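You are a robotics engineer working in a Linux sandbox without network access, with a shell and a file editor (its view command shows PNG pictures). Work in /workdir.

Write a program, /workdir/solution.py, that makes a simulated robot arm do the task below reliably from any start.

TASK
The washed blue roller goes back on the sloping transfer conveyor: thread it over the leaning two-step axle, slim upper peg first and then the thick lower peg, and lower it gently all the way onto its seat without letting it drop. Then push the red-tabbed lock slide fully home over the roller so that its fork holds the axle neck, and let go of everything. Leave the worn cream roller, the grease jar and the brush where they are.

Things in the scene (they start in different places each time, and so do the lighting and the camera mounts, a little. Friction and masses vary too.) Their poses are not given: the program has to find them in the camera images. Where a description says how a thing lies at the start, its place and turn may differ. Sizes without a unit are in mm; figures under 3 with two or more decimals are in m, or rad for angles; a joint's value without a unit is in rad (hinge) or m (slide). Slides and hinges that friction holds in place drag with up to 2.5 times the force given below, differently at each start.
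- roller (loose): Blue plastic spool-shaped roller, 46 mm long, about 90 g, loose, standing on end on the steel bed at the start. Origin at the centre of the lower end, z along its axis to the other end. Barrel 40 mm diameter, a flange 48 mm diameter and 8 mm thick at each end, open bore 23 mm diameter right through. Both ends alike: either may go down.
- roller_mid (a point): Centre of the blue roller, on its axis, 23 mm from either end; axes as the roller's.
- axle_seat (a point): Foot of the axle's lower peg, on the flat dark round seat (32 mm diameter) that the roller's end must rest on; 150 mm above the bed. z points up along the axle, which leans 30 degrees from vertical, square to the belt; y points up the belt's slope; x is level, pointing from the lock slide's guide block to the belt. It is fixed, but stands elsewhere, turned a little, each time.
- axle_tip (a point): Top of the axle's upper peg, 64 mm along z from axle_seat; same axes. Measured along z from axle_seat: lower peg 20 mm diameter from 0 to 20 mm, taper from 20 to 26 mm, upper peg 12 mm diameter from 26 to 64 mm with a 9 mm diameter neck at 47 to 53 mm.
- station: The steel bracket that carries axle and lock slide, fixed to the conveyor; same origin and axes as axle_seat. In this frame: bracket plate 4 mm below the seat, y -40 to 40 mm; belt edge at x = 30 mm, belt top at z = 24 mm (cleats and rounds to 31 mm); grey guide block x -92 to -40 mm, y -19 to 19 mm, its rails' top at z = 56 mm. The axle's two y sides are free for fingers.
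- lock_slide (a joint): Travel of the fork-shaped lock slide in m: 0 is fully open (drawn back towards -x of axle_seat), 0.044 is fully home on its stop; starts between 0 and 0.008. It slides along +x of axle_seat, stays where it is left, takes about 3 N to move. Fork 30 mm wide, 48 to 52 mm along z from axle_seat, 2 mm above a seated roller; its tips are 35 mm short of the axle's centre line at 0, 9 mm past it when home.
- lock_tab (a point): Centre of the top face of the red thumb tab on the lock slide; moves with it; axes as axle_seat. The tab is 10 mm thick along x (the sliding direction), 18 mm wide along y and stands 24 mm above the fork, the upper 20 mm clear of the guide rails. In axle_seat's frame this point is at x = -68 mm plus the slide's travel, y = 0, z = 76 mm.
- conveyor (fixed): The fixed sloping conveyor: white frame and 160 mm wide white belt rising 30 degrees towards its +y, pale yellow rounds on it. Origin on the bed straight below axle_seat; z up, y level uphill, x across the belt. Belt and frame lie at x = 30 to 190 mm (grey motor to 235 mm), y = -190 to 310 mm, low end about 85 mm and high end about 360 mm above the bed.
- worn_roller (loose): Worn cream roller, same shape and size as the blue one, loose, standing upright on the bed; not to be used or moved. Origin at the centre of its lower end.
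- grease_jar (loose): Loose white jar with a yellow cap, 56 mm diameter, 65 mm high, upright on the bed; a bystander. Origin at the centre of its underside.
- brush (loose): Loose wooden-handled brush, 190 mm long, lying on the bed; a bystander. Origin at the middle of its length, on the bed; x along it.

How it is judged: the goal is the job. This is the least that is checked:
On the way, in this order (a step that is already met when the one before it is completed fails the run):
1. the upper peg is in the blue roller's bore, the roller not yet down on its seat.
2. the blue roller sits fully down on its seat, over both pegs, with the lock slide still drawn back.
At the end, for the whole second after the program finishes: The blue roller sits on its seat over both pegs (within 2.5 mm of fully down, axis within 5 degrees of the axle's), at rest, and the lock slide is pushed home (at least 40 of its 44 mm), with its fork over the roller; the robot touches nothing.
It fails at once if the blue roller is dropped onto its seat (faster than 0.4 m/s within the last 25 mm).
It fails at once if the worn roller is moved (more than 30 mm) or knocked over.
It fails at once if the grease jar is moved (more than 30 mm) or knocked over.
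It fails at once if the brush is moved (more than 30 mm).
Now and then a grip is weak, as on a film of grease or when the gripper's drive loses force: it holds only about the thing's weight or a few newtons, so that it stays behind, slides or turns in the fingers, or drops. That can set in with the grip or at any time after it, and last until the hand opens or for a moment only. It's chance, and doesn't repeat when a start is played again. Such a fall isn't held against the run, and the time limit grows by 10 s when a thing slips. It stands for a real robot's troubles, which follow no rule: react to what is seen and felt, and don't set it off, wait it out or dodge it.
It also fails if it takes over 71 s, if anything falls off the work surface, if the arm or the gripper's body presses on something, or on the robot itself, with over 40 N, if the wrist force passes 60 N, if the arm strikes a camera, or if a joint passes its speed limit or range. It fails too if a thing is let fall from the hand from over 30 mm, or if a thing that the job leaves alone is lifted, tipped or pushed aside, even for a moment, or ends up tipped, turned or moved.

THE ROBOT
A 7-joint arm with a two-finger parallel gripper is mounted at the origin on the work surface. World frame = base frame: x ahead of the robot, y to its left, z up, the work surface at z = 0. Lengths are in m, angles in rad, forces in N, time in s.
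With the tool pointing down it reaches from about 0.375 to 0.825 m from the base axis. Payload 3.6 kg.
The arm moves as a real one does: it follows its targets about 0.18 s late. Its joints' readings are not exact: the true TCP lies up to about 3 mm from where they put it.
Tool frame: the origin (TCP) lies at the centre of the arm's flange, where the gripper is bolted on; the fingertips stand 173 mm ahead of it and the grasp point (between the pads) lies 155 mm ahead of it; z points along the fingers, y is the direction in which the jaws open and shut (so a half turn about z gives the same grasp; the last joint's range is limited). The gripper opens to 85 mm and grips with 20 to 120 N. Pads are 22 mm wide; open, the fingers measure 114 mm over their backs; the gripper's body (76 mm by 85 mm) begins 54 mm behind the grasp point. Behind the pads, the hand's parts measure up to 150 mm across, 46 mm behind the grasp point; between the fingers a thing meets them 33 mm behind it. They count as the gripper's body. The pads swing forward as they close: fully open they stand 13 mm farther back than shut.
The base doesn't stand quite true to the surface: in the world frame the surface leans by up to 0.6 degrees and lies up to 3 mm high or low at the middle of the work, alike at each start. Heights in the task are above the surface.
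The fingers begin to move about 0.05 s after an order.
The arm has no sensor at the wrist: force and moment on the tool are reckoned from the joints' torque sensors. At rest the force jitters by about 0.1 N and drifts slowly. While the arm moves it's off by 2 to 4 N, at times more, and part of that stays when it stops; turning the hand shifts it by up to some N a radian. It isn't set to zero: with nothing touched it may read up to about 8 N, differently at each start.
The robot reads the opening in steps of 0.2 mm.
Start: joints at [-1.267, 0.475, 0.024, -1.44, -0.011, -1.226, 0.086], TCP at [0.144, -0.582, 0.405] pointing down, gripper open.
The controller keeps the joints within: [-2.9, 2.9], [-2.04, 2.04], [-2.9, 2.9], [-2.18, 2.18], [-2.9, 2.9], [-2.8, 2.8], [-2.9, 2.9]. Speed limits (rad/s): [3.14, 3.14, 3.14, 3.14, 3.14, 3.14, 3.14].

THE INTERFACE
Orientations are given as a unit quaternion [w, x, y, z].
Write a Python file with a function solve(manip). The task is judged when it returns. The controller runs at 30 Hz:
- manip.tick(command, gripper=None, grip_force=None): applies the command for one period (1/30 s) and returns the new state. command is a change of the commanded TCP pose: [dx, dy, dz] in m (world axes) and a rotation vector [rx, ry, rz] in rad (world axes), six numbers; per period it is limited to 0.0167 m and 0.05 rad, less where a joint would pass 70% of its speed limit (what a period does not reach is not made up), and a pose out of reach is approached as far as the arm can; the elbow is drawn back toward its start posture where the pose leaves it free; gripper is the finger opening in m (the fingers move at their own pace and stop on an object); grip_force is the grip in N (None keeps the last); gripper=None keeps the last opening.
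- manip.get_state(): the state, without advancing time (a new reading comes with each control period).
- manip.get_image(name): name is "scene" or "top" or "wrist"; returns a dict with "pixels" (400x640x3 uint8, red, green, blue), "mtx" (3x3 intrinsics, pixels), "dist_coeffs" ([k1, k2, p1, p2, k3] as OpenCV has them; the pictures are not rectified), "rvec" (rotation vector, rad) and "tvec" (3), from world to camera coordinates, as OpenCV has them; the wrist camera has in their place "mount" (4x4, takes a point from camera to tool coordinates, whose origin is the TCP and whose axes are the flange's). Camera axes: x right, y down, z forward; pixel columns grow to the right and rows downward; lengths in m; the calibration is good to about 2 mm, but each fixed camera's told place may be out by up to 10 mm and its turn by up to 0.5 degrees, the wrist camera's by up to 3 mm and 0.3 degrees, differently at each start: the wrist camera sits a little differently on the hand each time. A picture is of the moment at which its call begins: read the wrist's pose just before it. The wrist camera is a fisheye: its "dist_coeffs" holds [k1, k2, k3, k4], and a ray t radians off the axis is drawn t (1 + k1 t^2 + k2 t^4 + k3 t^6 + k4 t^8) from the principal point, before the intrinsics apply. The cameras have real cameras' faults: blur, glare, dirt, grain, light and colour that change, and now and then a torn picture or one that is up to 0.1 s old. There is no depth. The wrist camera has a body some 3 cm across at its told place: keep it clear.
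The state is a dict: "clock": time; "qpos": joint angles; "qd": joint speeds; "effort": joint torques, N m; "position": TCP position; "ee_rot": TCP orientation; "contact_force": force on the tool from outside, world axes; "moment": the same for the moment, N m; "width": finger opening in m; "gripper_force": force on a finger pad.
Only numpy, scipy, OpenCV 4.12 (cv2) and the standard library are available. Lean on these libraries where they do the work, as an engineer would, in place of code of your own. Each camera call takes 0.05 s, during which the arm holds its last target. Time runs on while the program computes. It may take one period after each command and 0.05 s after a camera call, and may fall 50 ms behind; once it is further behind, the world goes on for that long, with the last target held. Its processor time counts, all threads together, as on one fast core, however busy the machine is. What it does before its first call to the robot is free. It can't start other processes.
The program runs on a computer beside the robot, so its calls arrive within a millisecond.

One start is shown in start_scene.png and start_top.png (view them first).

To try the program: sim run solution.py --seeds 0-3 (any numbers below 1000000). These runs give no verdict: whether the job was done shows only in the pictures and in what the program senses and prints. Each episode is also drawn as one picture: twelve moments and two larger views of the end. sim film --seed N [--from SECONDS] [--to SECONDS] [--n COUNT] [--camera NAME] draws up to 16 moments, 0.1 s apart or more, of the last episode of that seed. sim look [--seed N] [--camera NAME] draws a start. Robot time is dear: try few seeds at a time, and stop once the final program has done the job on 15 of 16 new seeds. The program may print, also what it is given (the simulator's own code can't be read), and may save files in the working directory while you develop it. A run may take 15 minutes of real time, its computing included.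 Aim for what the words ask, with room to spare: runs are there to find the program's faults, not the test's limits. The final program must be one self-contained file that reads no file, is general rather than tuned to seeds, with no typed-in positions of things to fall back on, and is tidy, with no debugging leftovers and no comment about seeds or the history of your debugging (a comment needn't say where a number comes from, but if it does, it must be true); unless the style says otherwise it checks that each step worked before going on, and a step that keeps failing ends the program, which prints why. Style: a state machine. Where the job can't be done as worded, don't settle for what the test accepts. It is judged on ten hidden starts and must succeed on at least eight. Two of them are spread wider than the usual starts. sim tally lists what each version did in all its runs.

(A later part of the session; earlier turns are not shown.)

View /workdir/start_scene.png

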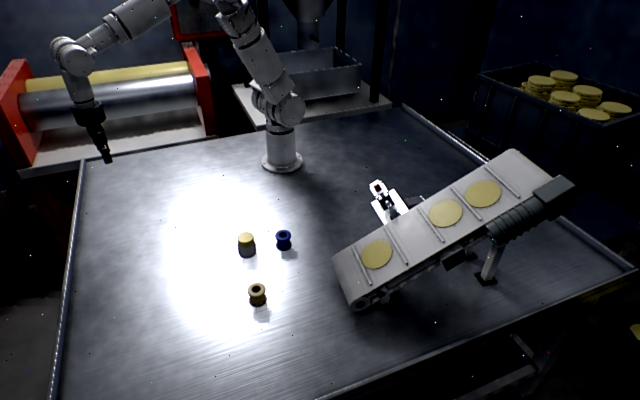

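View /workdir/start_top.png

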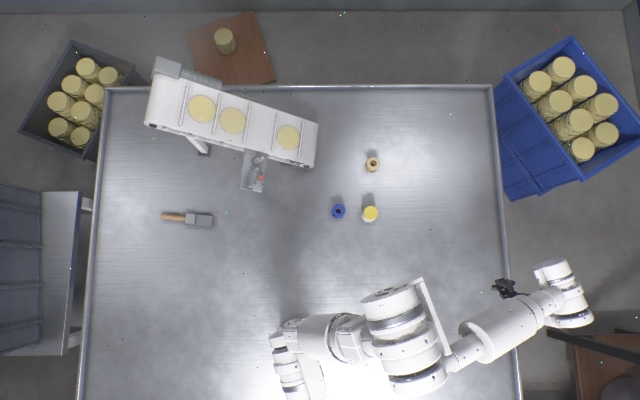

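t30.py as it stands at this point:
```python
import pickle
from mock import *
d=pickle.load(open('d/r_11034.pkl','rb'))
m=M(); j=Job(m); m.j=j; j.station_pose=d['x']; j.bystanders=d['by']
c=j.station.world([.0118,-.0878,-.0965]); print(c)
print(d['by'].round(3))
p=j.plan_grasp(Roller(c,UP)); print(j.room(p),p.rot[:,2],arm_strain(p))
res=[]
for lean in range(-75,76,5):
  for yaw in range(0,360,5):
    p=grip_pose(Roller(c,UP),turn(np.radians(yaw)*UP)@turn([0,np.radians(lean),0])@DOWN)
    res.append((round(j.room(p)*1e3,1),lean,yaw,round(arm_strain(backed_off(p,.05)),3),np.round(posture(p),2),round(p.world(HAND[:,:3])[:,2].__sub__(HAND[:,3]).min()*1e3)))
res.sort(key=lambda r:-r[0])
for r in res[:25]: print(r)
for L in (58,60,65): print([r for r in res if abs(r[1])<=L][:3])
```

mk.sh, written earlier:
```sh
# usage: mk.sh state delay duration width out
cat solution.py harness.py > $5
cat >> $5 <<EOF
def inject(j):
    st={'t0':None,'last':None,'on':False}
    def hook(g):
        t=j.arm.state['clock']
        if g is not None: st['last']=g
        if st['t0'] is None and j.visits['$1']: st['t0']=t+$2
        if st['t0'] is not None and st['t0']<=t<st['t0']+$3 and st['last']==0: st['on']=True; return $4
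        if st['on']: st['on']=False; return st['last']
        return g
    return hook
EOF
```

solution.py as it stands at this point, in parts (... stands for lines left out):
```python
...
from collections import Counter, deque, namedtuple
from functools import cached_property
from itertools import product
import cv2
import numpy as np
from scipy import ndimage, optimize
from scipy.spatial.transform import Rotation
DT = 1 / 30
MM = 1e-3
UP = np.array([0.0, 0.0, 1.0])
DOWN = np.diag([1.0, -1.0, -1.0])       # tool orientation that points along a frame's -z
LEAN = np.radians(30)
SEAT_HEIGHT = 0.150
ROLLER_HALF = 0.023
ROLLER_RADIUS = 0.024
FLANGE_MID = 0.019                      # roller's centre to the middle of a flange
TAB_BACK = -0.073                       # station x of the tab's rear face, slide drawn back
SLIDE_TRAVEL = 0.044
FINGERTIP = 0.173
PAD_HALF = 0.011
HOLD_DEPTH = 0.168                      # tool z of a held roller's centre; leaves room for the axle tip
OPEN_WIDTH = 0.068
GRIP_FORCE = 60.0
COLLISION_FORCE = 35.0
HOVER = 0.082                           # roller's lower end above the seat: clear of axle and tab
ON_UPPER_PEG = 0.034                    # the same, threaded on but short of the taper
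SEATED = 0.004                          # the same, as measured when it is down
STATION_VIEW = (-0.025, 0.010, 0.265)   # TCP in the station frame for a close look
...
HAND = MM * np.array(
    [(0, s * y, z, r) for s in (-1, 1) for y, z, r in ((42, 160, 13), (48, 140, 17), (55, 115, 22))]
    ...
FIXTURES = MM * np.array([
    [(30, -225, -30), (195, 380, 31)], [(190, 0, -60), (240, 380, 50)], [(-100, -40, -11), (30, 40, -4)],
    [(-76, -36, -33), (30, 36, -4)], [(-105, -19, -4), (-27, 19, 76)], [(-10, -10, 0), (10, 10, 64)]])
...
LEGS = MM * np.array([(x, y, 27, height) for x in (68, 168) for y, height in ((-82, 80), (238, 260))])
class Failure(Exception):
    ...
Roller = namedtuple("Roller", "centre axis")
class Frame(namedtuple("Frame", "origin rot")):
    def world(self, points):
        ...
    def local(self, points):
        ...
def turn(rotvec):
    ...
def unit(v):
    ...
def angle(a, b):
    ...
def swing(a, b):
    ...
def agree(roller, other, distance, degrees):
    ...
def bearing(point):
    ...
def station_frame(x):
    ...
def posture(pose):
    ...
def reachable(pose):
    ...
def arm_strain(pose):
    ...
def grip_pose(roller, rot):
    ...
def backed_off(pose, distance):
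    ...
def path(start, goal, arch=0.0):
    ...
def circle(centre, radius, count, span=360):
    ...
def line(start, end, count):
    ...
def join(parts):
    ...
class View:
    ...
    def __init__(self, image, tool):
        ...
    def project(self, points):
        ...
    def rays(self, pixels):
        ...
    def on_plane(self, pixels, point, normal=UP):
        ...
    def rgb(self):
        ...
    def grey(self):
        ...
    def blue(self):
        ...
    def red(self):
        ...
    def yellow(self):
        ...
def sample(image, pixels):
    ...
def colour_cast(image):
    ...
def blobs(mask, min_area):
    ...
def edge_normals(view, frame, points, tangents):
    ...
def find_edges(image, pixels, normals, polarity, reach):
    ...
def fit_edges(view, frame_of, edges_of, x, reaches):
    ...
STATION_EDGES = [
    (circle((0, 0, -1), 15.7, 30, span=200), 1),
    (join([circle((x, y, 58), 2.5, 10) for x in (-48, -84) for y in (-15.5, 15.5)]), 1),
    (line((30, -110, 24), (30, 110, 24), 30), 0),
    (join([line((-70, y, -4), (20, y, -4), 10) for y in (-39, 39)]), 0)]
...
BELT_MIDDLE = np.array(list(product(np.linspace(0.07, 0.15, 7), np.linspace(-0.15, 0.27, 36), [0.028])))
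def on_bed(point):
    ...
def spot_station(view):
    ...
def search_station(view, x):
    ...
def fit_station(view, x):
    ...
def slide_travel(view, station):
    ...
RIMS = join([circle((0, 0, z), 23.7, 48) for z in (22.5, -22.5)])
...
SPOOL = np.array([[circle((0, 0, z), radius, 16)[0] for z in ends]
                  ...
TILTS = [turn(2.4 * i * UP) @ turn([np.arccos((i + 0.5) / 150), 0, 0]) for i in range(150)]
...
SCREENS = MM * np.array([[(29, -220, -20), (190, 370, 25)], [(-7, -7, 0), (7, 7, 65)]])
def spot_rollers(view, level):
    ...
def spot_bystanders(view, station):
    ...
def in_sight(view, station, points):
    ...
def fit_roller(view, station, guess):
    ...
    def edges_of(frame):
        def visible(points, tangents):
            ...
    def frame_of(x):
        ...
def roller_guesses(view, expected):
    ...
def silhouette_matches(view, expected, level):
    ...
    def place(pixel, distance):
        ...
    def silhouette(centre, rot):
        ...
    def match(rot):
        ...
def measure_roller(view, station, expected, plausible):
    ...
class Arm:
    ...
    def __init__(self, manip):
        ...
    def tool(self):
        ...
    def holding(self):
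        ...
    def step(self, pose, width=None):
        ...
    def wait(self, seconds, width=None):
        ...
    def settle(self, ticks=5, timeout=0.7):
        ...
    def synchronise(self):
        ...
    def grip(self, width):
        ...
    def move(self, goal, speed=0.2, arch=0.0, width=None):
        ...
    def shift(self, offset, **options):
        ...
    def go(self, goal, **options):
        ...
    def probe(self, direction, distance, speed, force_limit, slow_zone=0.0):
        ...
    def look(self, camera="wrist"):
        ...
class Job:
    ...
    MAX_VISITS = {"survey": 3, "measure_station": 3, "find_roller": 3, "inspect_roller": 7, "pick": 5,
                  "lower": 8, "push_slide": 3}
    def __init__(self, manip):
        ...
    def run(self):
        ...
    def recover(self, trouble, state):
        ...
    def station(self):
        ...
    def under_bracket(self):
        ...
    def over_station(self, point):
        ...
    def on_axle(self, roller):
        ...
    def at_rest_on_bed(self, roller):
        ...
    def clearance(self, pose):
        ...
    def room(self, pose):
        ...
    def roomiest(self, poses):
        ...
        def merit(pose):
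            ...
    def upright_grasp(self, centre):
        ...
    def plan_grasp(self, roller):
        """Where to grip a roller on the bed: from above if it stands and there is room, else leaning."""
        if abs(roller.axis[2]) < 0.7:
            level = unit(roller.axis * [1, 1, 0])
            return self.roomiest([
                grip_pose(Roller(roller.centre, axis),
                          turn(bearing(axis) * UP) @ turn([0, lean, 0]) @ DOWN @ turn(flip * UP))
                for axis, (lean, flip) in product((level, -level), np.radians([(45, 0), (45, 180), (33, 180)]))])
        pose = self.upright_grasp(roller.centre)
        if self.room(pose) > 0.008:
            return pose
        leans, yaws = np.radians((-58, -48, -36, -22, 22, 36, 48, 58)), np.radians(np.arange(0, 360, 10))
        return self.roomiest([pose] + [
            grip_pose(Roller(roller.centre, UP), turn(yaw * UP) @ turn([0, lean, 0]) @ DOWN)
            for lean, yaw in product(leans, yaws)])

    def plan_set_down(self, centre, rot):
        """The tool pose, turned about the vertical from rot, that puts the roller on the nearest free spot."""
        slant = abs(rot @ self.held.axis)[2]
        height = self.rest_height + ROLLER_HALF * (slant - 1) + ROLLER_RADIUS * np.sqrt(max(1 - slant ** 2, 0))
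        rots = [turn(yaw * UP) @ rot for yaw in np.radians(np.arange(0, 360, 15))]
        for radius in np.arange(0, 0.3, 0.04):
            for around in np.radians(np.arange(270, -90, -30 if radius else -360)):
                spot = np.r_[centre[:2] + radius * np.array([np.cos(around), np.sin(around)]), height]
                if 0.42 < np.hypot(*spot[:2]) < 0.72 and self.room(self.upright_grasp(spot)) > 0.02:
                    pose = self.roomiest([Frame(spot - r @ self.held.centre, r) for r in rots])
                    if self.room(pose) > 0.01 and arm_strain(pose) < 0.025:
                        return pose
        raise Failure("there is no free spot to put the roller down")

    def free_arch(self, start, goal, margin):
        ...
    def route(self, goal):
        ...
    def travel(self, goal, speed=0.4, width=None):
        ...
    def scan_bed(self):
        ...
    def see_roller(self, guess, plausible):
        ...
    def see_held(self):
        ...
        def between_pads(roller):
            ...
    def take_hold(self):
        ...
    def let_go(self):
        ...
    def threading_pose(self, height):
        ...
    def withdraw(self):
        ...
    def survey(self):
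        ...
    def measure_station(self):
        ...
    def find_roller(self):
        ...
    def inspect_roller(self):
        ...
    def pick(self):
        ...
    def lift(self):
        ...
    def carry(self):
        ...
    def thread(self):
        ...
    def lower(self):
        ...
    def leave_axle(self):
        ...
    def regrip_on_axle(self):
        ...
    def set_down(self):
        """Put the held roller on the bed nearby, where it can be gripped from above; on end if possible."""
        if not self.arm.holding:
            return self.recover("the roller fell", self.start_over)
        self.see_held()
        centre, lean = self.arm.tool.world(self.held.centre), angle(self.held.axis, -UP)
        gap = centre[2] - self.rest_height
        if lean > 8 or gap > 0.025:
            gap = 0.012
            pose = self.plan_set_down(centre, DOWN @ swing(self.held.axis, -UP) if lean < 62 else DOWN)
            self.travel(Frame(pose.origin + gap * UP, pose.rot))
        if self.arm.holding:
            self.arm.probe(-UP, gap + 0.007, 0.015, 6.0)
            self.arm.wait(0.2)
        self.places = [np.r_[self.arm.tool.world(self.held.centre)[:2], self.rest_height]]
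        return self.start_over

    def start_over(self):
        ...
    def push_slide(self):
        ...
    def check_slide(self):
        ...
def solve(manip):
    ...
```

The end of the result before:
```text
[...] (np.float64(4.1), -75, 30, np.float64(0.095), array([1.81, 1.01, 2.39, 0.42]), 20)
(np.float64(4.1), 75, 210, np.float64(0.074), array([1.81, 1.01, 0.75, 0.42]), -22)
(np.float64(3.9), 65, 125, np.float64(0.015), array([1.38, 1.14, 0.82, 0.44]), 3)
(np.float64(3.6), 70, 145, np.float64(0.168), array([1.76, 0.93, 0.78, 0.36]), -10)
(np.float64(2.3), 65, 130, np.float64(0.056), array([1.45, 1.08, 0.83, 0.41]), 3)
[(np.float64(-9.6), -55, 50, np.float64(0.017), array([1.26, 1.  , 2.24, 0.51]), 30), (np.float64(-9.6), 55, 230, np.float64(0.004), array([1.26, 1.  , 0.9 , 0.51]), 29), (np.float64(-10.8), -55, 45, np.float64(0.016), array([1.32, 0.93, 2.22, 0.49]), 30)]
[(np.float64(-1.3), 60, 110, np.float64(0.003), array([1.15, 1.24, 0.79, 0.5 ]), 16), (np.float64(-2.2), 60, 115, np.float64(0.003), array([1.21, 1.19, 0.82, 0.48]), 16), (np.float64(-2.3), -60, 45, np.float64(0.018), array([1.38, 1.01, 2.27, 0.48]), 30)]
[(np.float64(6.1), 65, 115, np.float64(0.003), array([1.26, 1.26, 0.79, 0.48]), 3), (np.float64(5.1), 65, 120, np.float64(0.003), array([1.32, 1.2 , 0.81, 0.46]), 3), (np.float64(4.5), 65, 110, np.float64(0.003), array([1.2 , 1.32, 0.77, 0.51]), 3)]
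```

```bash
cd /workdir && python3 - <<'E'
s=open('solution.py').read()
old=s[s.index("        pose = self.upright_grasp(roller.centre)\n        if self.room(pose) > 0.008:"):s.index("    def plan_set_down")]
new='''        pose, yaws = self.upright_grasp(roller.centre), np.radians(np.arange(0, 360, 10))
        for enough, leans in ((0.008, (22, 36, 48, 58)), (0.0, (63,))):     # the flattest nears the bed
            if self.room(pose) > enough:
                break
            pose = self.roomiest([pose] + [
                grip_pose(Roller(roller.centre, UP), turn(yaw * UP) @ turn([0, side * lean, 0]) @ DOWN)
                for lean, side, yaw in product(np.radians(leans), (-1, 1), yaws)])
        return pose

'''
s=s.replace(old,new).replace("if lean < 62 else DOWN","if lean < 67 else DOWN")
open('solution.py','w').write(s)
E
python3 t30.py | sed -n 15p; OMP_NUM_THREADS=1 python3 mock.py 48 under > o2.txt; grep -c ' ok$' o2.txt; grep -v ' ok$' o2.txt; cat solution.py harness.py > dev.py; sim run dev.py --seeds 142
```

```text
0.003535690204847286 [ 0.30474218 -0.83727226 -0.4539905 ] 0.003108271705958007
40
under 1 l=[ 12. -91.] r=0.57 t=5 picks=1 q=[1.9 0.5 1.1] b6=0.70 sat=0 clr=19 there is no room for the hand at the roller @pick room -22
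under 24 l=[-59. -43.] r=0.48 t=10 picks=1 q=[1.8 0.6 0.8] b6=1.08 sat=0 clr=1 there is no free path to [0.435 0.219 0.182] @set_down
under 29 l=[ -98. -125.] r=0.39 t=12 picks=1 q=[2.2 0.5 0.4] b6=0.46 sat=120 clr=-2 the arm cannot reach [ 0.382 -0.089  0.191] @pick
under 34 l=[-36. -58.] r=0.43 t=10 picks=1 q=[2.2 0.7 1.8] b6=0.49 sat=80 clr=-8 the arm cannot reach [ 0.376 -0.03   0.239] @pick
under 35 l=[  11. -132.] r=0.59 t=4 picks=1 q=[2.  0.4 0.5] b6=0.66 sat=0 clr=19 there is no free path to [ 0.499 -0.111  0.239] @pick
under 43 l=[ -6. -38.] r=0.59 t=3 picks=0 q=[1.7 0.5 0.2] b6=1.19 sat=0 clr=1000 find:there is no room to look at the roller @find_roller room 3
under 44 l=[  15. -119.] r=0.52 t=4 picks=1 q=[2.1 0.5 1. ] b6=0.50 sat=0 clr=9 there is no room for the hand at the roller @pick room -15
under 45 l=[-10. -53.] r=0.59 t=10 picks=0 q=[2.2 1.8 0.4] b6=0.92 sat=72 clr=6 the arm cannot reach [ 0.397 -0.125  0.179] @inspect_roller
seed 142: ran (50.68 s, 0.9 s of it while the program computed)
  peaks (forces smoothed over 0.04 s; joint_speed as a share of its limit): {'wrist_N': 17.22, 'joint_speed': 0.25}
  printed:
      0.0 s  survey
      0.1 s  measure_station
      5.6 s  inspect_roller
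                tool [ -1.1   7.7 342.4] 52.3 st [ 11.8 -88.  -96.5] w 68.0 0 [0.96, 0.98, 0.99, 0.98, 0.32, 0.35, 0.24, 0.23, 0.29, 0.31, 1.0, 0.85]
     10.2 s  pick
                tool [ 15.4   1.4 218.3] 66.5 st [ 12.3 -84.7 -95.1] w 68.0 0 [0.81, 0.62, 0.33, 0.4, 0.53, 0.35, 0.42, 0.46, 0.4, 0.51, 0.5, 0.51, 0.77]
     16.2 s  set_down
                tool [ 18.6   0.9 161. ] 61.9 st [   3.    -5.5 -103.7] w 45.6 61 [0.83, 0.83]
     19.6 s  start_over
     20.9 s  inspect_roller
                tool [ -0.4  -0.5 272.2] 0.2 st [ -86.3   45.2 -175. ] w 68.0 0 [0.96, 0.95]
     23.0 s  pick
                tool [ -0.6   0.4 222.6] 0.4 st [ -86.2   44.9 -174.3] w 68.0 0 [0.96, 0.96]
     26.2 s  lift
                tool [ -0.3   1.  167.8] 0.4 st [ -85.5   44.2 -173.4] w 45.6 59 [0.89, 0.87]
                tool [ -0.3   1.  168.1] 0.5 st [ -85.7   49.9 -164. ] w 45.4 61 [0.85, 0.88]
     28.1 s  carry
                tool [ -0.3   1.3 168. ] 0.6 st [  0.2  -0.6 104.7] w 46.3 23 [0.91, 0.9]
     31.1 s  thread
     34.9 s  lower
                tool [ -0.8   1.  168.4] 0.8 st [-0.6 -0.2 55.7] w 46.3 23 [0.88, 0.89]
     38.4 s  lower
                tool [ -1.7   0.9 165.8] 0.6 st [-0.8  0.7 21.8] w 46.3 23 [0.82, 0.84]
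     38.5 s  leave_axle
                tool [ 15.1   9.7 255.2] 0.7 st [-0.1 -0.9 22. ] w 68.0 0 [0.85, 0.85]
     41.5 s  push_slide
     49.2 s  check_slide
    Done: the roller is on its seat and the slide is home (43.8 mm).
    key 11034 station [557.8  -2.2 152.3] 12.3 by 13 q max [1.3 1.  0.5 2.1 1.2 1.5 1. ] q6 -0.57
seed 142 drawn, picture: /workdir/pics/film_34_142.png
1 run
```

View /workdir/pics/film_34_142.png

```bash
cd /workdir && sh mk.sh carry 0.3 0.4 0.06 dev2.py && sim run dev2.py --seeds 21,28; python3 -m pyflakes solution.py 2>&1 | head; awk 'length>120' solution.py; for n in $(grep -oE '^(def |class )?[A-Za-z_]+( =|\()' solution.py | sed -E 's/^(def |class )//; s/( =|\()//'; grep -oE '^    def [a-z_]+' solution.py | awk '{print $2}'); do c=$(grep -cw $n solution.py); [ $c -lt 2 ] && echo unused $n; done
```

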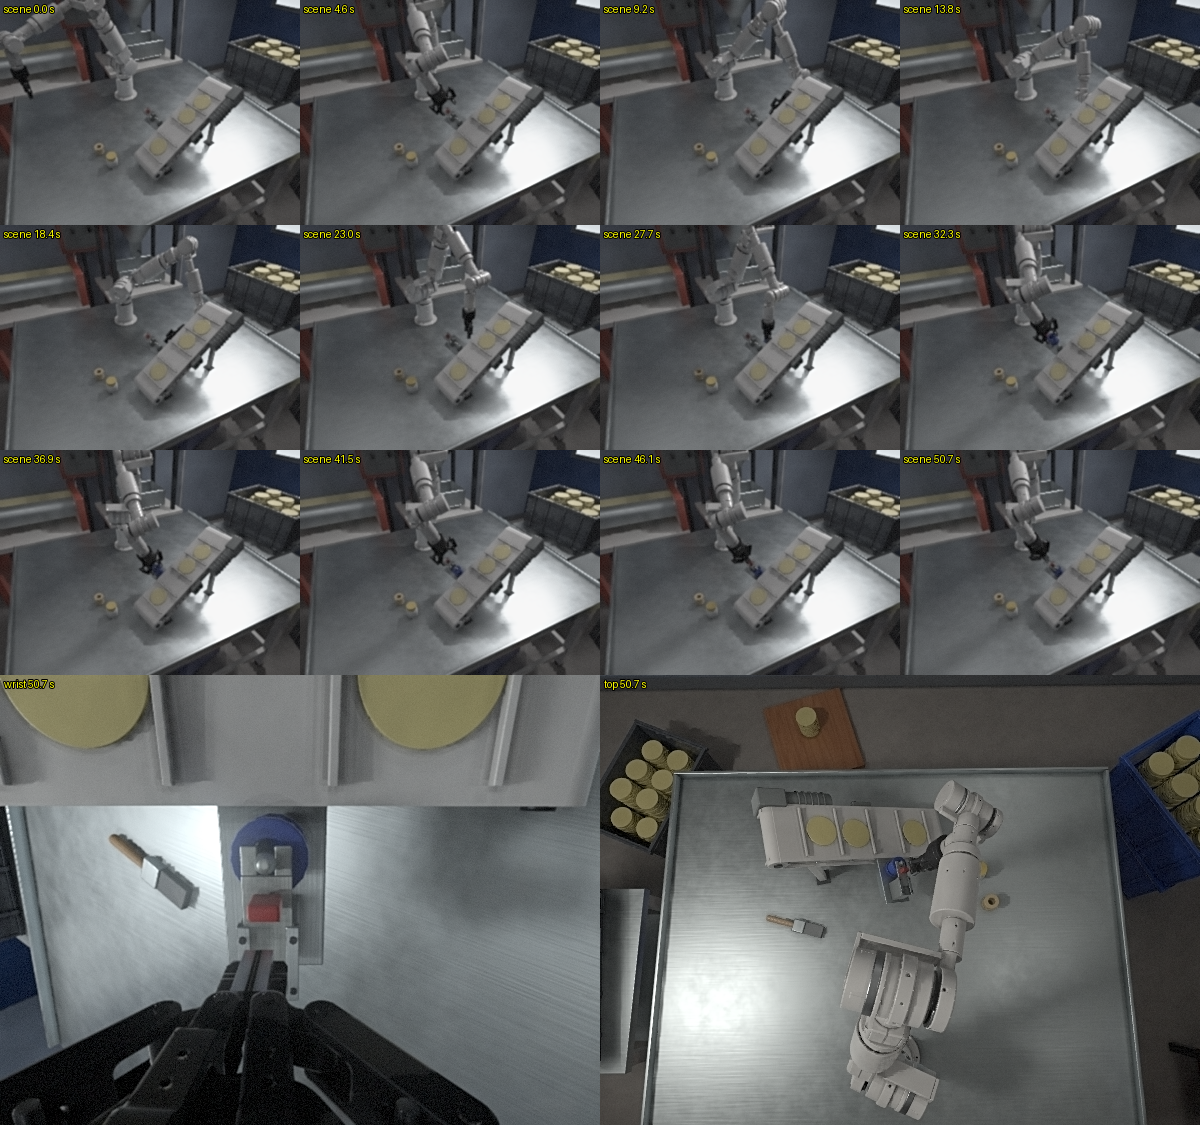

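```text
seed 21: ran (63.31 s, 1.01 s of it while the program computed)
  peaks (forces smoothed over 0.04 s; joint_speed as a share of its limit): {'wrist_N': 18.11, 'joint_speed': 0.52}
  printed:
      0.0 s  survey
      0.1 s  measure_station
      6.0 s  inspect_roller
                tool [-10.4   7.2 268.2] 0.5 st [  79.  -389.5   75.3] w 68.0 0 [0.88, 0.94, 0.93, 0.93, 0.27, 0.98, 1.0]
      7.9 s  pick
                tool [  0.2  -0.9 222.4] 0.6 st [  79.1 -389.2   75.9] w 68.0 0 [0.98, 0.96]
     11.1 s  lift
                tool [  0.1  -0.2 167.2] 0.5 st [  79.3 -388.5   77. ] w 45.7 60 [0.82, 0.84]
                tool [ -0.3  -0.4 167.9] 0.7 st [  78.3 -383.1   85. ] w 45.7 61 [0.83, 0.82]
     13.0 s  carry
             the roller fell on the way
     15.0 s  leave_axle
                none [0.27, 0.52, 0.43, 0.24, 0.49, 0.47, 0.35, 0.48, 0.36, 0.2, 0.5, 0.61, 0.37, 0.43, 0.32, 0.23, 0.61, 0.6, 0.33, 0.49, 0.32, 0.27, 0.62, 0.51]
             the roller is not on the axle
     18.1 s  find_roller
     18.4 s  inspect_roller
                tool [  2.3 -15.9 269.5] 86.6 st [  62.5 -279.     9.1] w 68.0 0 [0.28, 0.33, 0.88, 0.95]
     21.5 s  pick
                tool [-19.5  -2.1 225.9] 43.9 st [  63.9 -273.5   10.9] w 68.0 0 [0.51, 0.9, 0.94]
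     30.9 s  set_down
                tool [-11.6   0.3 168.3] 42.9 st [  74.1 -309.8   90.8] w 45.6 61 [0.74, 0.72]
     35.9 s  start_over
     37.3 s  inspect_roller
                tool [-30.8   9.8 270.1] 0.5 st [  43.8 -340.6   47.3] w 68.0 0 [0.17, 1.0, 1.0]
     39.5 s  pick
                tool [  0.4  -2.2 222.3] 0.5 st [  44.1 -340.3   47.9] w 68.0 0 [0.99, 1.0]
     42.9 s  lift
                tool [ -0.   -0.2 167.6] 0.5 st [  44.3 -339.4   48.5] w 45.9 59 [0.84, 0.86]
                tool [ -0.2  -0.2 168.1] 0.6 st [  43.3 -334.4   57.1] w 45.7 61 [0.8, 0.8]
     44.8 s  carry
                tool [  0.3   0.1 167.4] 0.1 st [  1.8  -4.  107.5] w 45.7 61 [0.78, 0.76]
     46.3 s  thread
     49.2 s  lower
                tool [  1.1   0.4 166.3] 0.9 st [ 0.8 -0.4 58. ] w 45.7 61 [0.76, 0.77]
     52.5 s  lower
                tool [ -1.1  -0.4 168.8] 0.9 st [-1.5 -0.8 21.1] w 45.7 62 [0.67, 0.68, 0.7]
     52.6 s  leave_axle
                tool [ 14.2  10.9 253.4] 0.4 st [-0.4 -1.  21.7] w 68.0 0 [0.88, 0.92]
     55.3 s  push_slide
     61.9 s  check_slide
    Done: the roller is on its seat and the slide is home (43.8 mm).
    key 52404 station [630.2  79.6 152.6] -9.7 by 13 q max [1.3 1.1 0.9 2.  0.5 1.7 1.4] q6 -0.06
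seed 28: ran (65.85 s, 0.38 s of it while the program computed)
  peaks (forces smoothed over 0.04 s; joint_speed as a share of its limit): {'wrist_N': 22.01, 'joint_speed': 0.4}
  printed:
      0.0 s  survey
      0.1 s  measure_station
      6.0 s  inspect_roller
                tool [  3.4  -2.6 270.1] 12.5 st [  87.9 -299.2   21. ] w 68.0 0 [0.97, 0.96, 0.93, 0.96, 0.76, 0.71]
      8.8 s  pick
                tool [  5.2   0.5 218.6] 0.9 st [  87.5 -302.5   25.9] w 68.0 0 [0.95, 0.95]
     12.3 s  lift
                tool [  0.   -1.6 167.4] 0.8 st [  88.7 -302.2   26.4] w 45.9 59 [0.89, 0.89]
                tool [  0.1  -1.4 167.8] 0.7 st [  87.8 -296.8   35.6] w 45.9 61 [0.83, 0.87]
     14.2 s  carry
             the roller fell on the way
     17.0 s  leave_axle
                none [0.19, 0.14, 0.15, 0.12]
             the roller is not on the axle
     19.5 s  find_roller
     19.6 s  inspect_roller
                tool [ 16.2  -5.9 264.8] 46.6 st [ 118.7 -249.1   -3.1] w 68.0 0 [0.32, 0.47, 0.92, 0.88]
     23.1 s  pick
                tool [ 14.2  -2.1 224.8] 54.7 st [ 115.7 -250.1   -5.7] w 68.0 0 [0.68, 0.94, 0.92]
     31.7 s  set_down
                tool [ 16.1  -1.2 165.9] 56.2 st [  89.6 -300.1   42.9] w 45.6 61 [0.88, 0.89]
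     37.1 s  start_over
     38.5 s  inspect_roller
                tool [ -2.1   2.6 267.3] 0.6 st [  86.6 -307.9   28.3] w 68.0 0 [0.95, 0.95]
     40.5 s  pick
                tool [  0.1   0.1 222.7] 0.7 st [  86.6 -307.8   28.9] w 68.0 0 [0.95, 0.96]
     43.7 s  lift
                tool [ -0.1  -1.6 168.1] 0.6 st [  88.1 -307.1   28.8] w 45.6 61 [0.82, 0.84]
                tool [ -0.   -1.4 168.2] 0.7 st [  87.5 -301.7   38.2] w 45.6 61 [0.83, 0.85]
     45.6 s  carry
                tool [  0.2  -1.2 167.2] 0.8 st [  0.2   0.1 107. ] w 46.3 21 [0.91, 0.9]
     48.2 s  thread
     51.4 s  lower
                tool [  0.7  -0.9 166.8] 0.3 st [-0.  -0.6 57.1] w 46.3 21 [0.87, 0.87]
     55.0 s  lower
                tool [ -0.5  -1.3 162.4] 0.6 st [-0.5  0.8 22.9] w 46.5 21 [0.82, 0.82]
     55.1 s  leave_axle
                tool [ 14.1  11.7 252.3] 0.7 st [-0.1 -1.4 23. ] w 68.0 0 [0.97, 0.99]
     57.9 s  push_slide
     64.4 s  check_slide
    Done: the roller is on its seat and the slide is home (43.5 mm).
    key 12650 station [530.1 104.8 151.3] -11.2 by 13 q max [1.3 1.2 0.6 2.  0.7 2.1 1.9] q6 -0.69
seed 21 drawn, picture: /workdir/pics/film_36_21.png
seed 28 drawn, picture: /workdir/pics/film_36_28.png
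2 run
unused solve
```

```bash
cd /workdir && md5sum solution.py && sim run solution.py --seeds 5000-5003
```

```text
8dbb088ae82062321139419b8ba54e6b  solution.py
seed 5000: ran (31.73 s)
  peaks (forces smoothed over 0.04 s; joint_speed as a share of its limit): {'wrist_N': 19.07, 'joint_speed': 0.21}
  printed:
      0.0 s  survey
      0.1 s  measure_station
      5.5 s  inspect_roller
      7.3 s  pick
     10.5 s  lift
     12.4 s  carry
     14.2 s  thread
     17.0 s  lower
     20.4 s  lower
     20.4 s  leave_axle
     23.1 s  push_slide
     30.3 s  check_slide
    Done: the roller is on its seat and the slide is home (44.0 mm).
seed 5001: ran (39.73 s)
  peaks (forces smoothed over 0.04 s; joint_speed as a share of its limit): {'wrist_N': 19.56, 'joint_speed': 0.24}
  printed:
      0.0 s  survey
      0.1 s  measure_station
      5.9 s  inspect_roller
      7.8 s  pick
     10.9 s  lift
             the roller slips in the fingers
     11.9 s  set_down
     12.9 s  start_over
     14.2 s  inspect_roller
     15.5 s  pick
     18.6 s  lift
     20.6 s  carry
     22.4 s  thread
     25.4 s  lower
     28.7 s  lower
     28.7 s  leave_axle
     31.4 s  push_slide
     38.3 s  check_slide
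    Done: the roller is on its seat and the slide is home (44.0 mm).
seed 5002: ran (31.55 s, 0.05 s of it while the program computed)
  peaks (forces smoothed over 0.04 s; joint_speed as a share of its limit): {'wrist_N': 17.68, 'joint_speed': 0.29}
  printed:
      0.0 s  survey
      0.1 s  measure_station
      5.7 s  inspect_roller
      7.5 s  pick
     10.6 s  lift
     12.6 s  carry
     14.3 s  thread
     17.1 s  lower
     20.5 s  lower
     20.6 s  leave_axle
     23.3 s  push_slide
     30.1 s  check_slide
    Done: the roller is on its seat and the slide is home (44.0 mm).
seed 5003: ran (31.65 s, 0.05 s of it while the program computed)
  peaks (forces smoothed over 0.04 s; joint_speed as a share of its limit): {'wrist_N': 17.49, 'joint_speed': 0.25}
  printed:
      0.0 s  survey
      0.1 s  measure_station
      5.4 s  inspect_roller
      7.0 s  pick
     10.2 s  lift
     12.1 s  carry
     13.9 s  thread
     16.7 s  lower
     20.0 s  lower
     20.1 s  leave_axle
     22.8 s  push_slide
     30.2 s  check_slide
    Done: the roller is on its seat and the slide is home (44.5 mm).
seed 5000 drawn, picture: /workdir/pics/film_40_5000.png
seed 5001 drawn, picture: /workdir/pics/film_40_5001.png
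seed 5002 drawn, picture: /workdir/pics/film_40_5002.png
seed 5003 drawn, picture: /workdir/pics/film_40_5003.png
4 run
```

```bash
cd /workdir && sim run solution.py --seeds 5004-5007 | grep -vE '^ +[0-9.]+ s  '
```

View /workdir/pics/film_40_5001.png

```text
seed 5004: ran (31.87 s)
  peaks (forces smoothed over 0.04 s; joint_speed as a share of its limit): {'wrist_N': 17.54, 'joint_speed': 0.22}
  printed:
    Done: the roller is on its seat and the slide is home (44.0 mm).
seed 5005: ran (47.14 s, 0.44 s of it while the program computed)
  peaks (forces smoothed over 0.04 s; joint_speed as a share of its limit): {'wrist_N': 20.4, 'joint_speed': 0.72}
  printed:
    Done: the roller is on its seat and the slide is home (44.0 mm).
seed 5006: ran (32.73 s)
  peaks (forces smoothed over 0.04 s; joint_speed as a share of its limit): {'wrist_N': 20.91, 'joint_speed': 0.22}
  printed:
    Done: the roller is on its seat and the slide is home (44.0 mm).
seed 5007: ran (32.37 s)
  peaks (forces smoothed over 0.04 s; joint_speed as a share of its limit): {'wrist_N': 14.81, 'joint_speed': 0.22}
  printed:
    Done: the roller is on its seat and the slide is home (43.8 mm).
seed 5004 drawn, picture: /workdir/pics/film_44_5004.png
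seed 5005 drawn, picture: /workdir/pics/film_44_5005.png
seed 5006 drawn, picture: /workdir/pics/film_44_5006.png
seed 5007 drawn, picture: /workdir/pics/film_44_5007.png
4 run
```

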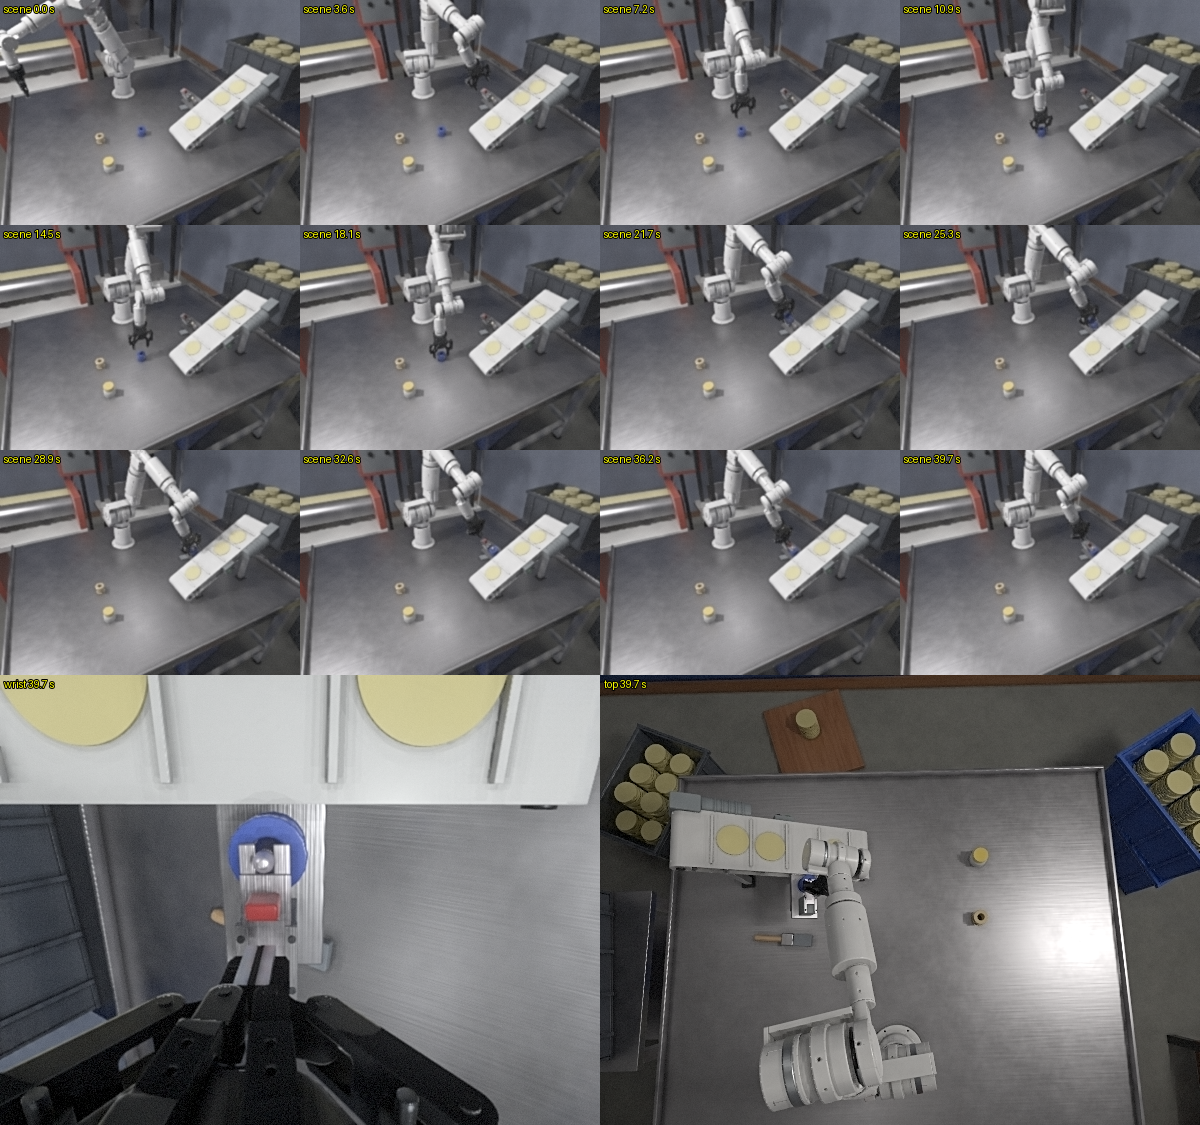

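View /workdir/pics/film_44_5005.png

```bash
cd /workdir && sim run solution.py --seeds 5008-5011 | tee b3.txt | awk '/^ +[0-9.]+ s  /{printf "%s ", $3; next}{print}'
```

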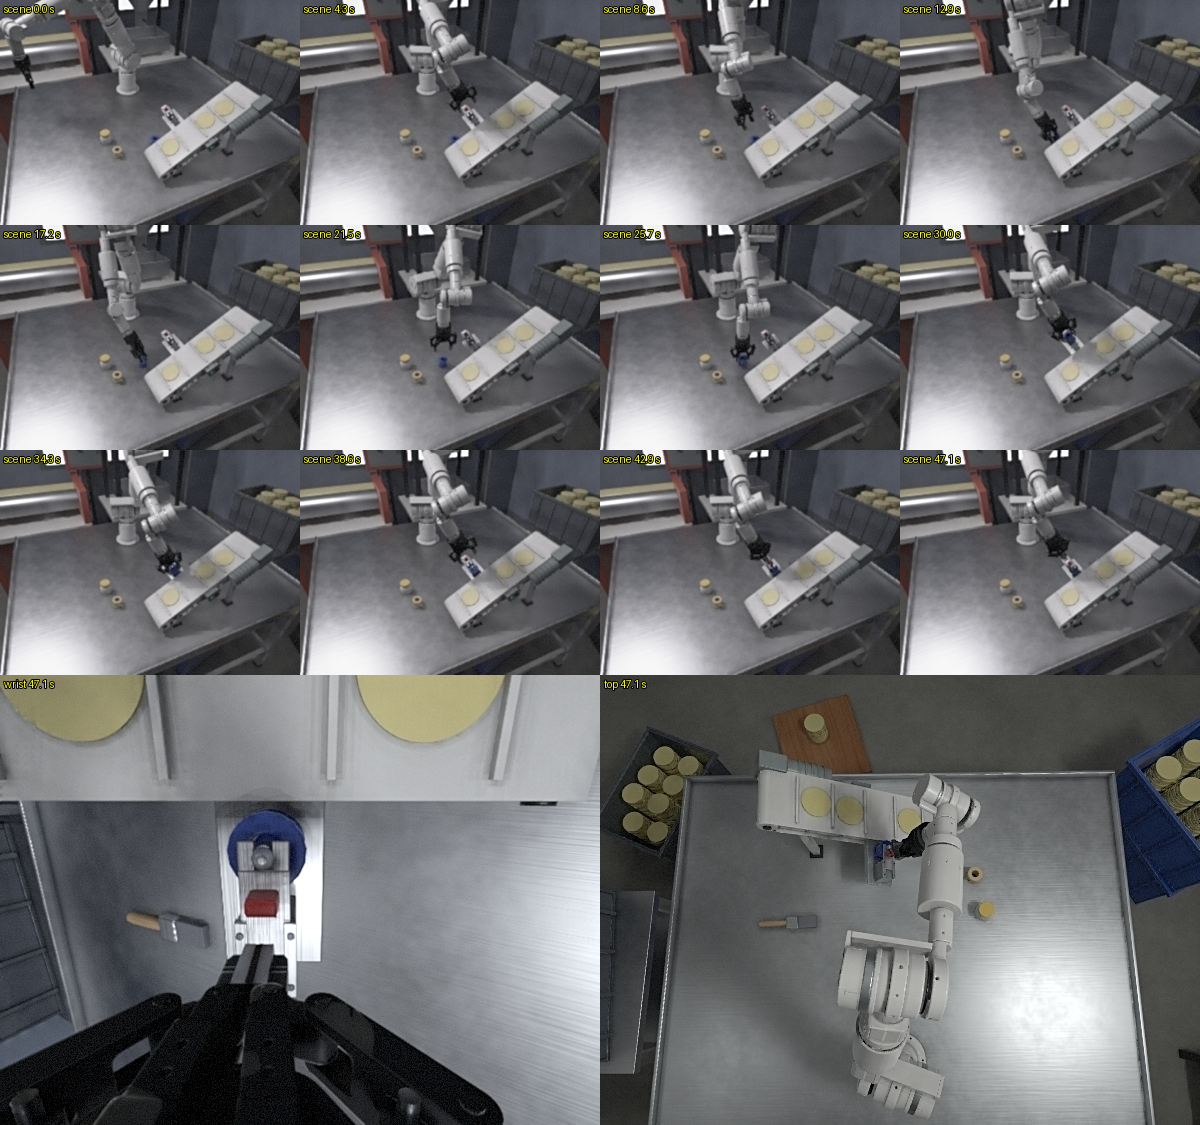

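```text
seed 5008: ran (31.19 s, 0.09 s of it while the program computed)
  peaks (forces smoothed over 0.04 s; joint_speed as a share of its limit): {'wrist_N': 19.6, 'joint_speed': 0.32}
  printed:
survey measure_station inspect_roller pick lift carry thread lower lower leave_axle push_slide check_slide     Done: the roller is on its seat and the slide is home (44.0 mm).
seed 5009: ran (31.52 s, 0.06 s of it while the program computed)
  peaks (forces smoothed over 0.04 s; joint_speed as a share of its limit): {'wrist_N': 19.58, 'joint_speed': 0.22}
  printed:
survey measure_station inspect_roller pick lift carry thread lower lower leave_axle push_slide check_slide     Done: the roller is on its seat and the slide is home (44.2 mm).
seed 5010: ran (32.05 s, 0.05 s of it while the program computed)
  peaks (forces smoothed over 0.04 s; joint_speed as a share of its limit): {'wrist_N': 17.31, 'joint_speed': 0.21}
  printed:
survey measure_station inspect_roller pick lift carry thread lower lower leave_axle push_slide check_slide     Done: the roller is on its seat and the slide is home (44.5 mm).
seed 5011: ran (33.62 s, 0.05 s of it while the program computed)
  peaks (forces smoothed over 0.04 s; joint_speed as a share of its limit): {'wrist_N': 21.3, 'joint_speed': 0.22}
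  printed:
survey measure_station inspect_roller pick lift carry thread lower lower leave_axle push_slide check_slide     Done: the roller is on its seat and the slide is home (44.0 mm).
seed 5008 drawn, picture: /workdir/pics/film_48_5008.png
seed 5009 drawn, picture: /workdir/pics/film_48_5009.png
seed 5010 drawn, picture: /workdir/pics/film_48_5010.png
seed 5011 drawn, picture: /workdir/pics/film_48_5011.png
4 run
```

```bash
cd /workdir && sim run solution.py --seeds 5012-5015 | tee b4.txt | awk '/^ +[0-9.]+ s  /{printf "%s ", $3; next}{print}'
python3 - <<'E'
import glob,cv2,numpy as np
ims=[]
for s in range(5000,5016):
    im=cv2.imread(glob.glob(f'pics/film_*_{s}.png')[0])
    a=im[785:945,190:340]; b=im[0:225,0:300]; c=im[450:675,900:1200]
    t=np.hstack([cv2.resize(a,(150,160)),b[50:210,60:220],c[50:210,60:220]])
    cv2.putText(t,str(s),(2,14),0,.5,(0,0,255),2); ims.append(t)
ims+= [np.zeros_like(t)]*2
cv2.imwrite('ends.png',np.vstack([np.hstack(ims[i:i+3]) for i in range(0,18,3)]))
E
sim tally | tail -30; md5sum solution.py
```

View /workdir/ends.png

```text
seed 5012: ran (31.26 s, 0.16 s of it while the program computed)
  peaks (forces smoothed over 0.04 s; joint_speed as a share of its limit): {'wrist_N': 19.0, 'joint_speed': 0.3}
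  printed:
survey measure_station inspect_roller pick lift carry thread lower lower leave_axle push_slide check_slide     Done: the roller is on its seat and the slide is home (44.5 mm).
seed 5013: ran (34.1 s)
  peaks (forces smoothed over 0.04 s; joint_speed as a share of its limit): {'wrist_N': 17.94, 'joint_speed': 0.26}
  printed:
survey measure_station inspect_roller pick lift carry thread lower lower leave_axle push_slide check_slide     Done: the roller is on its seat and the slide is home (44.2 mm).
seed 5014: ran (31.4 s, 0.1 s of it while the program computed)
  peaks (forces smoothed over 0.04 s; joint_speed as a share of its limit): {'wrist_N': 15.22, 'joint_speed': 0.27}
  printed:
survey measure_station inspect_roller pick lift carry thread lower lower leave_axle push_slide check_slide     Done: the roller is on its seat and the slide is home (44.0 mm).
seed 5015: ran (46.28 s, 0.34 s of it while the program computed)
  peaks (forces smoothed over 0.04 s; joint_speed as a share of its limit): {'wrist_N': 15.89, 'joint_speed': 0.4}
  printed:
survey measure_station inspect_roller pick set_down start_over inspect_roller pick lift carry thread lower lower leave_axle push_slide check_slide     Done: the roller is on its seat and the slide is home (44.0 mm).
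seed 5012 drawn, picture: /workdir/pics/film_52_5012.png
seed 5013 drawn, picture: /workdir/pics/film_52_5013.png
seed 5014 drawn, picture: /workdir/pics/film_52_5014.png
seed 5015 drawn, picture: /workdir/pics/film_52_5015.png
4 run
versions 1-8: 19 runs
version 9, devB.py: 1 runs, on seeds 23; peak wrist force 18 N, highest fall 0 mm, largest shift of a thing to be left alone 0 mm
version 10, devC.py: 1 runs, on seeds 24; peak wrist force 22 N, highest fall 0 mm, largest shift of a thing to be left alone 0 mm
version 11, devD.py: 1 runs, on seeds 25; peak wrist force 20 N, highest fall 0 mm, largest shift of a thing to be left alone 0 mm
version 12, devA.py: 2 runs, on seeds 26-27; peak wrist force 16 N, highest fall 65 mm, largest shift of a thing to be left alone 94 mm
version 13, devE.py: 1 runs, on seeds 27; peak wrist force 1 N, highest fall 0 mm, largest shift of a thing to be left alone 0 mm
version 14, devE.py: 1 runs, on seeds 27; peak wrist force 2 N, highest fall 0 mm, largest shift of a thing to be left alone 0 mm
version 15, dev.py: 4 runs, on seeds 27,131,142,149; peak wrist force 19 N, highest fall 0 mm, largest shift of a thing to be left alone 0 mm
version 16, dev.py: 2 runs, on seeds 123,142; peak wrist force 17 N, highest fall 0 mm, largest shift of a thing to be left alone 0 mm
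version 17, dev.py: 1 runs, on seeds 142; peak wrist force 1 N, highest fall 0 mm, largest shift of a thing to be left alone 0 mm
version 18, dev.py: 1 runs, on seeds 142; peak wrist force 17 N, highest fall 0 mm, largest shift of a thing to be left alone 0 mm
version 19, dev2.py: 2 runs, on seeds 21,28; peak wrist force 22 N, highest fall 76 mm, largest shift of a thing to be left alone 0 mm
version 20, solution.py as it stands: 16 runs, on seeds 5000-5015; peak wrist force 21 N, highest fall 0 mm, largest shift of a thing to be left alone 0 mm
8dbb088ae82062321139419b8ba54e6b  solution.py
```

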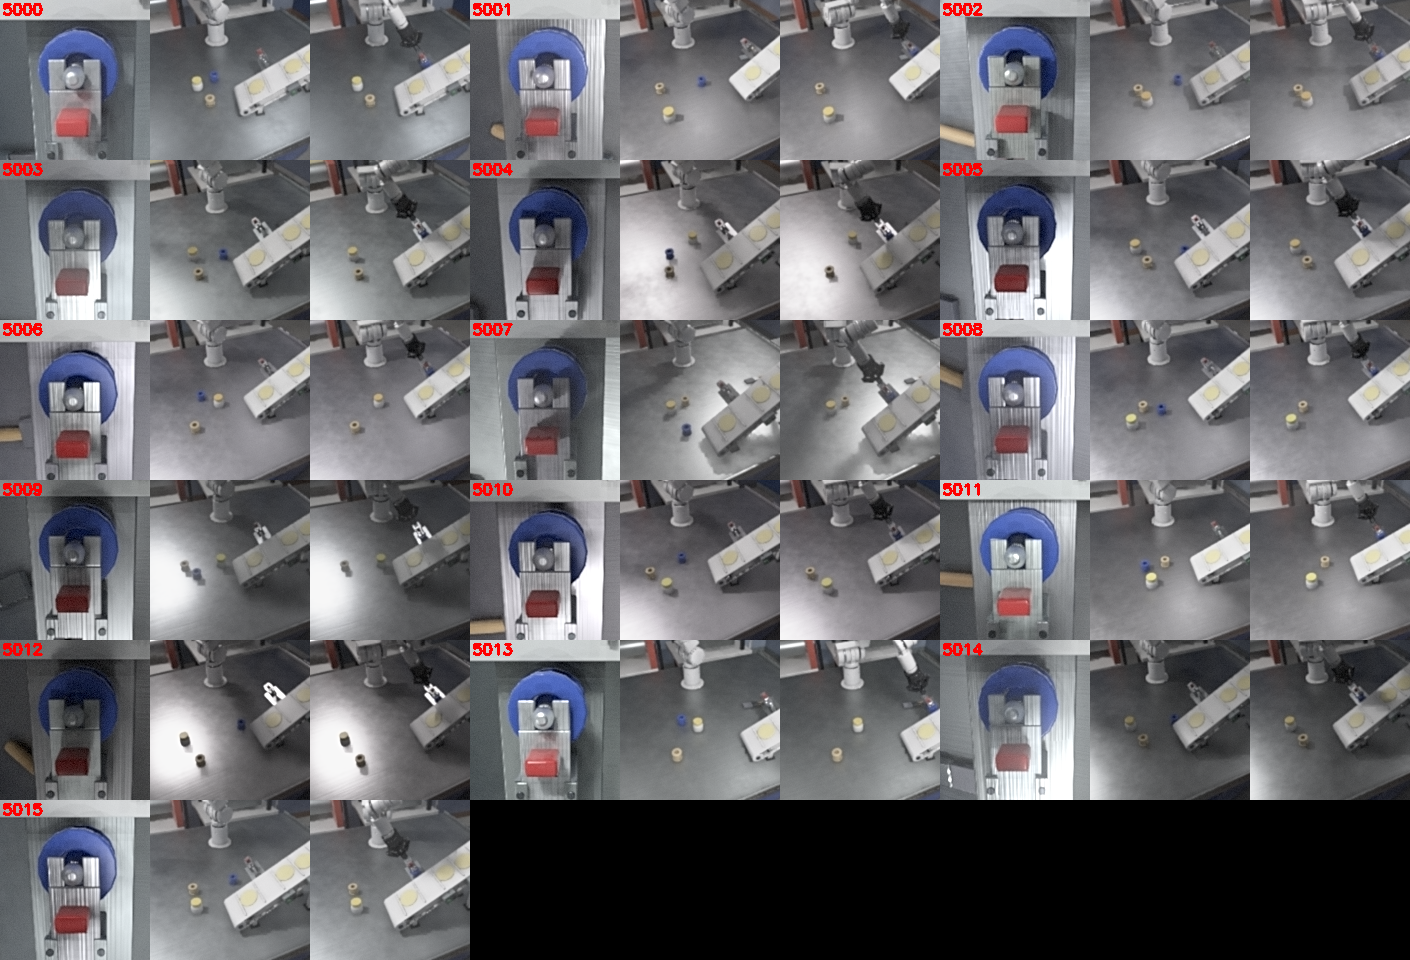

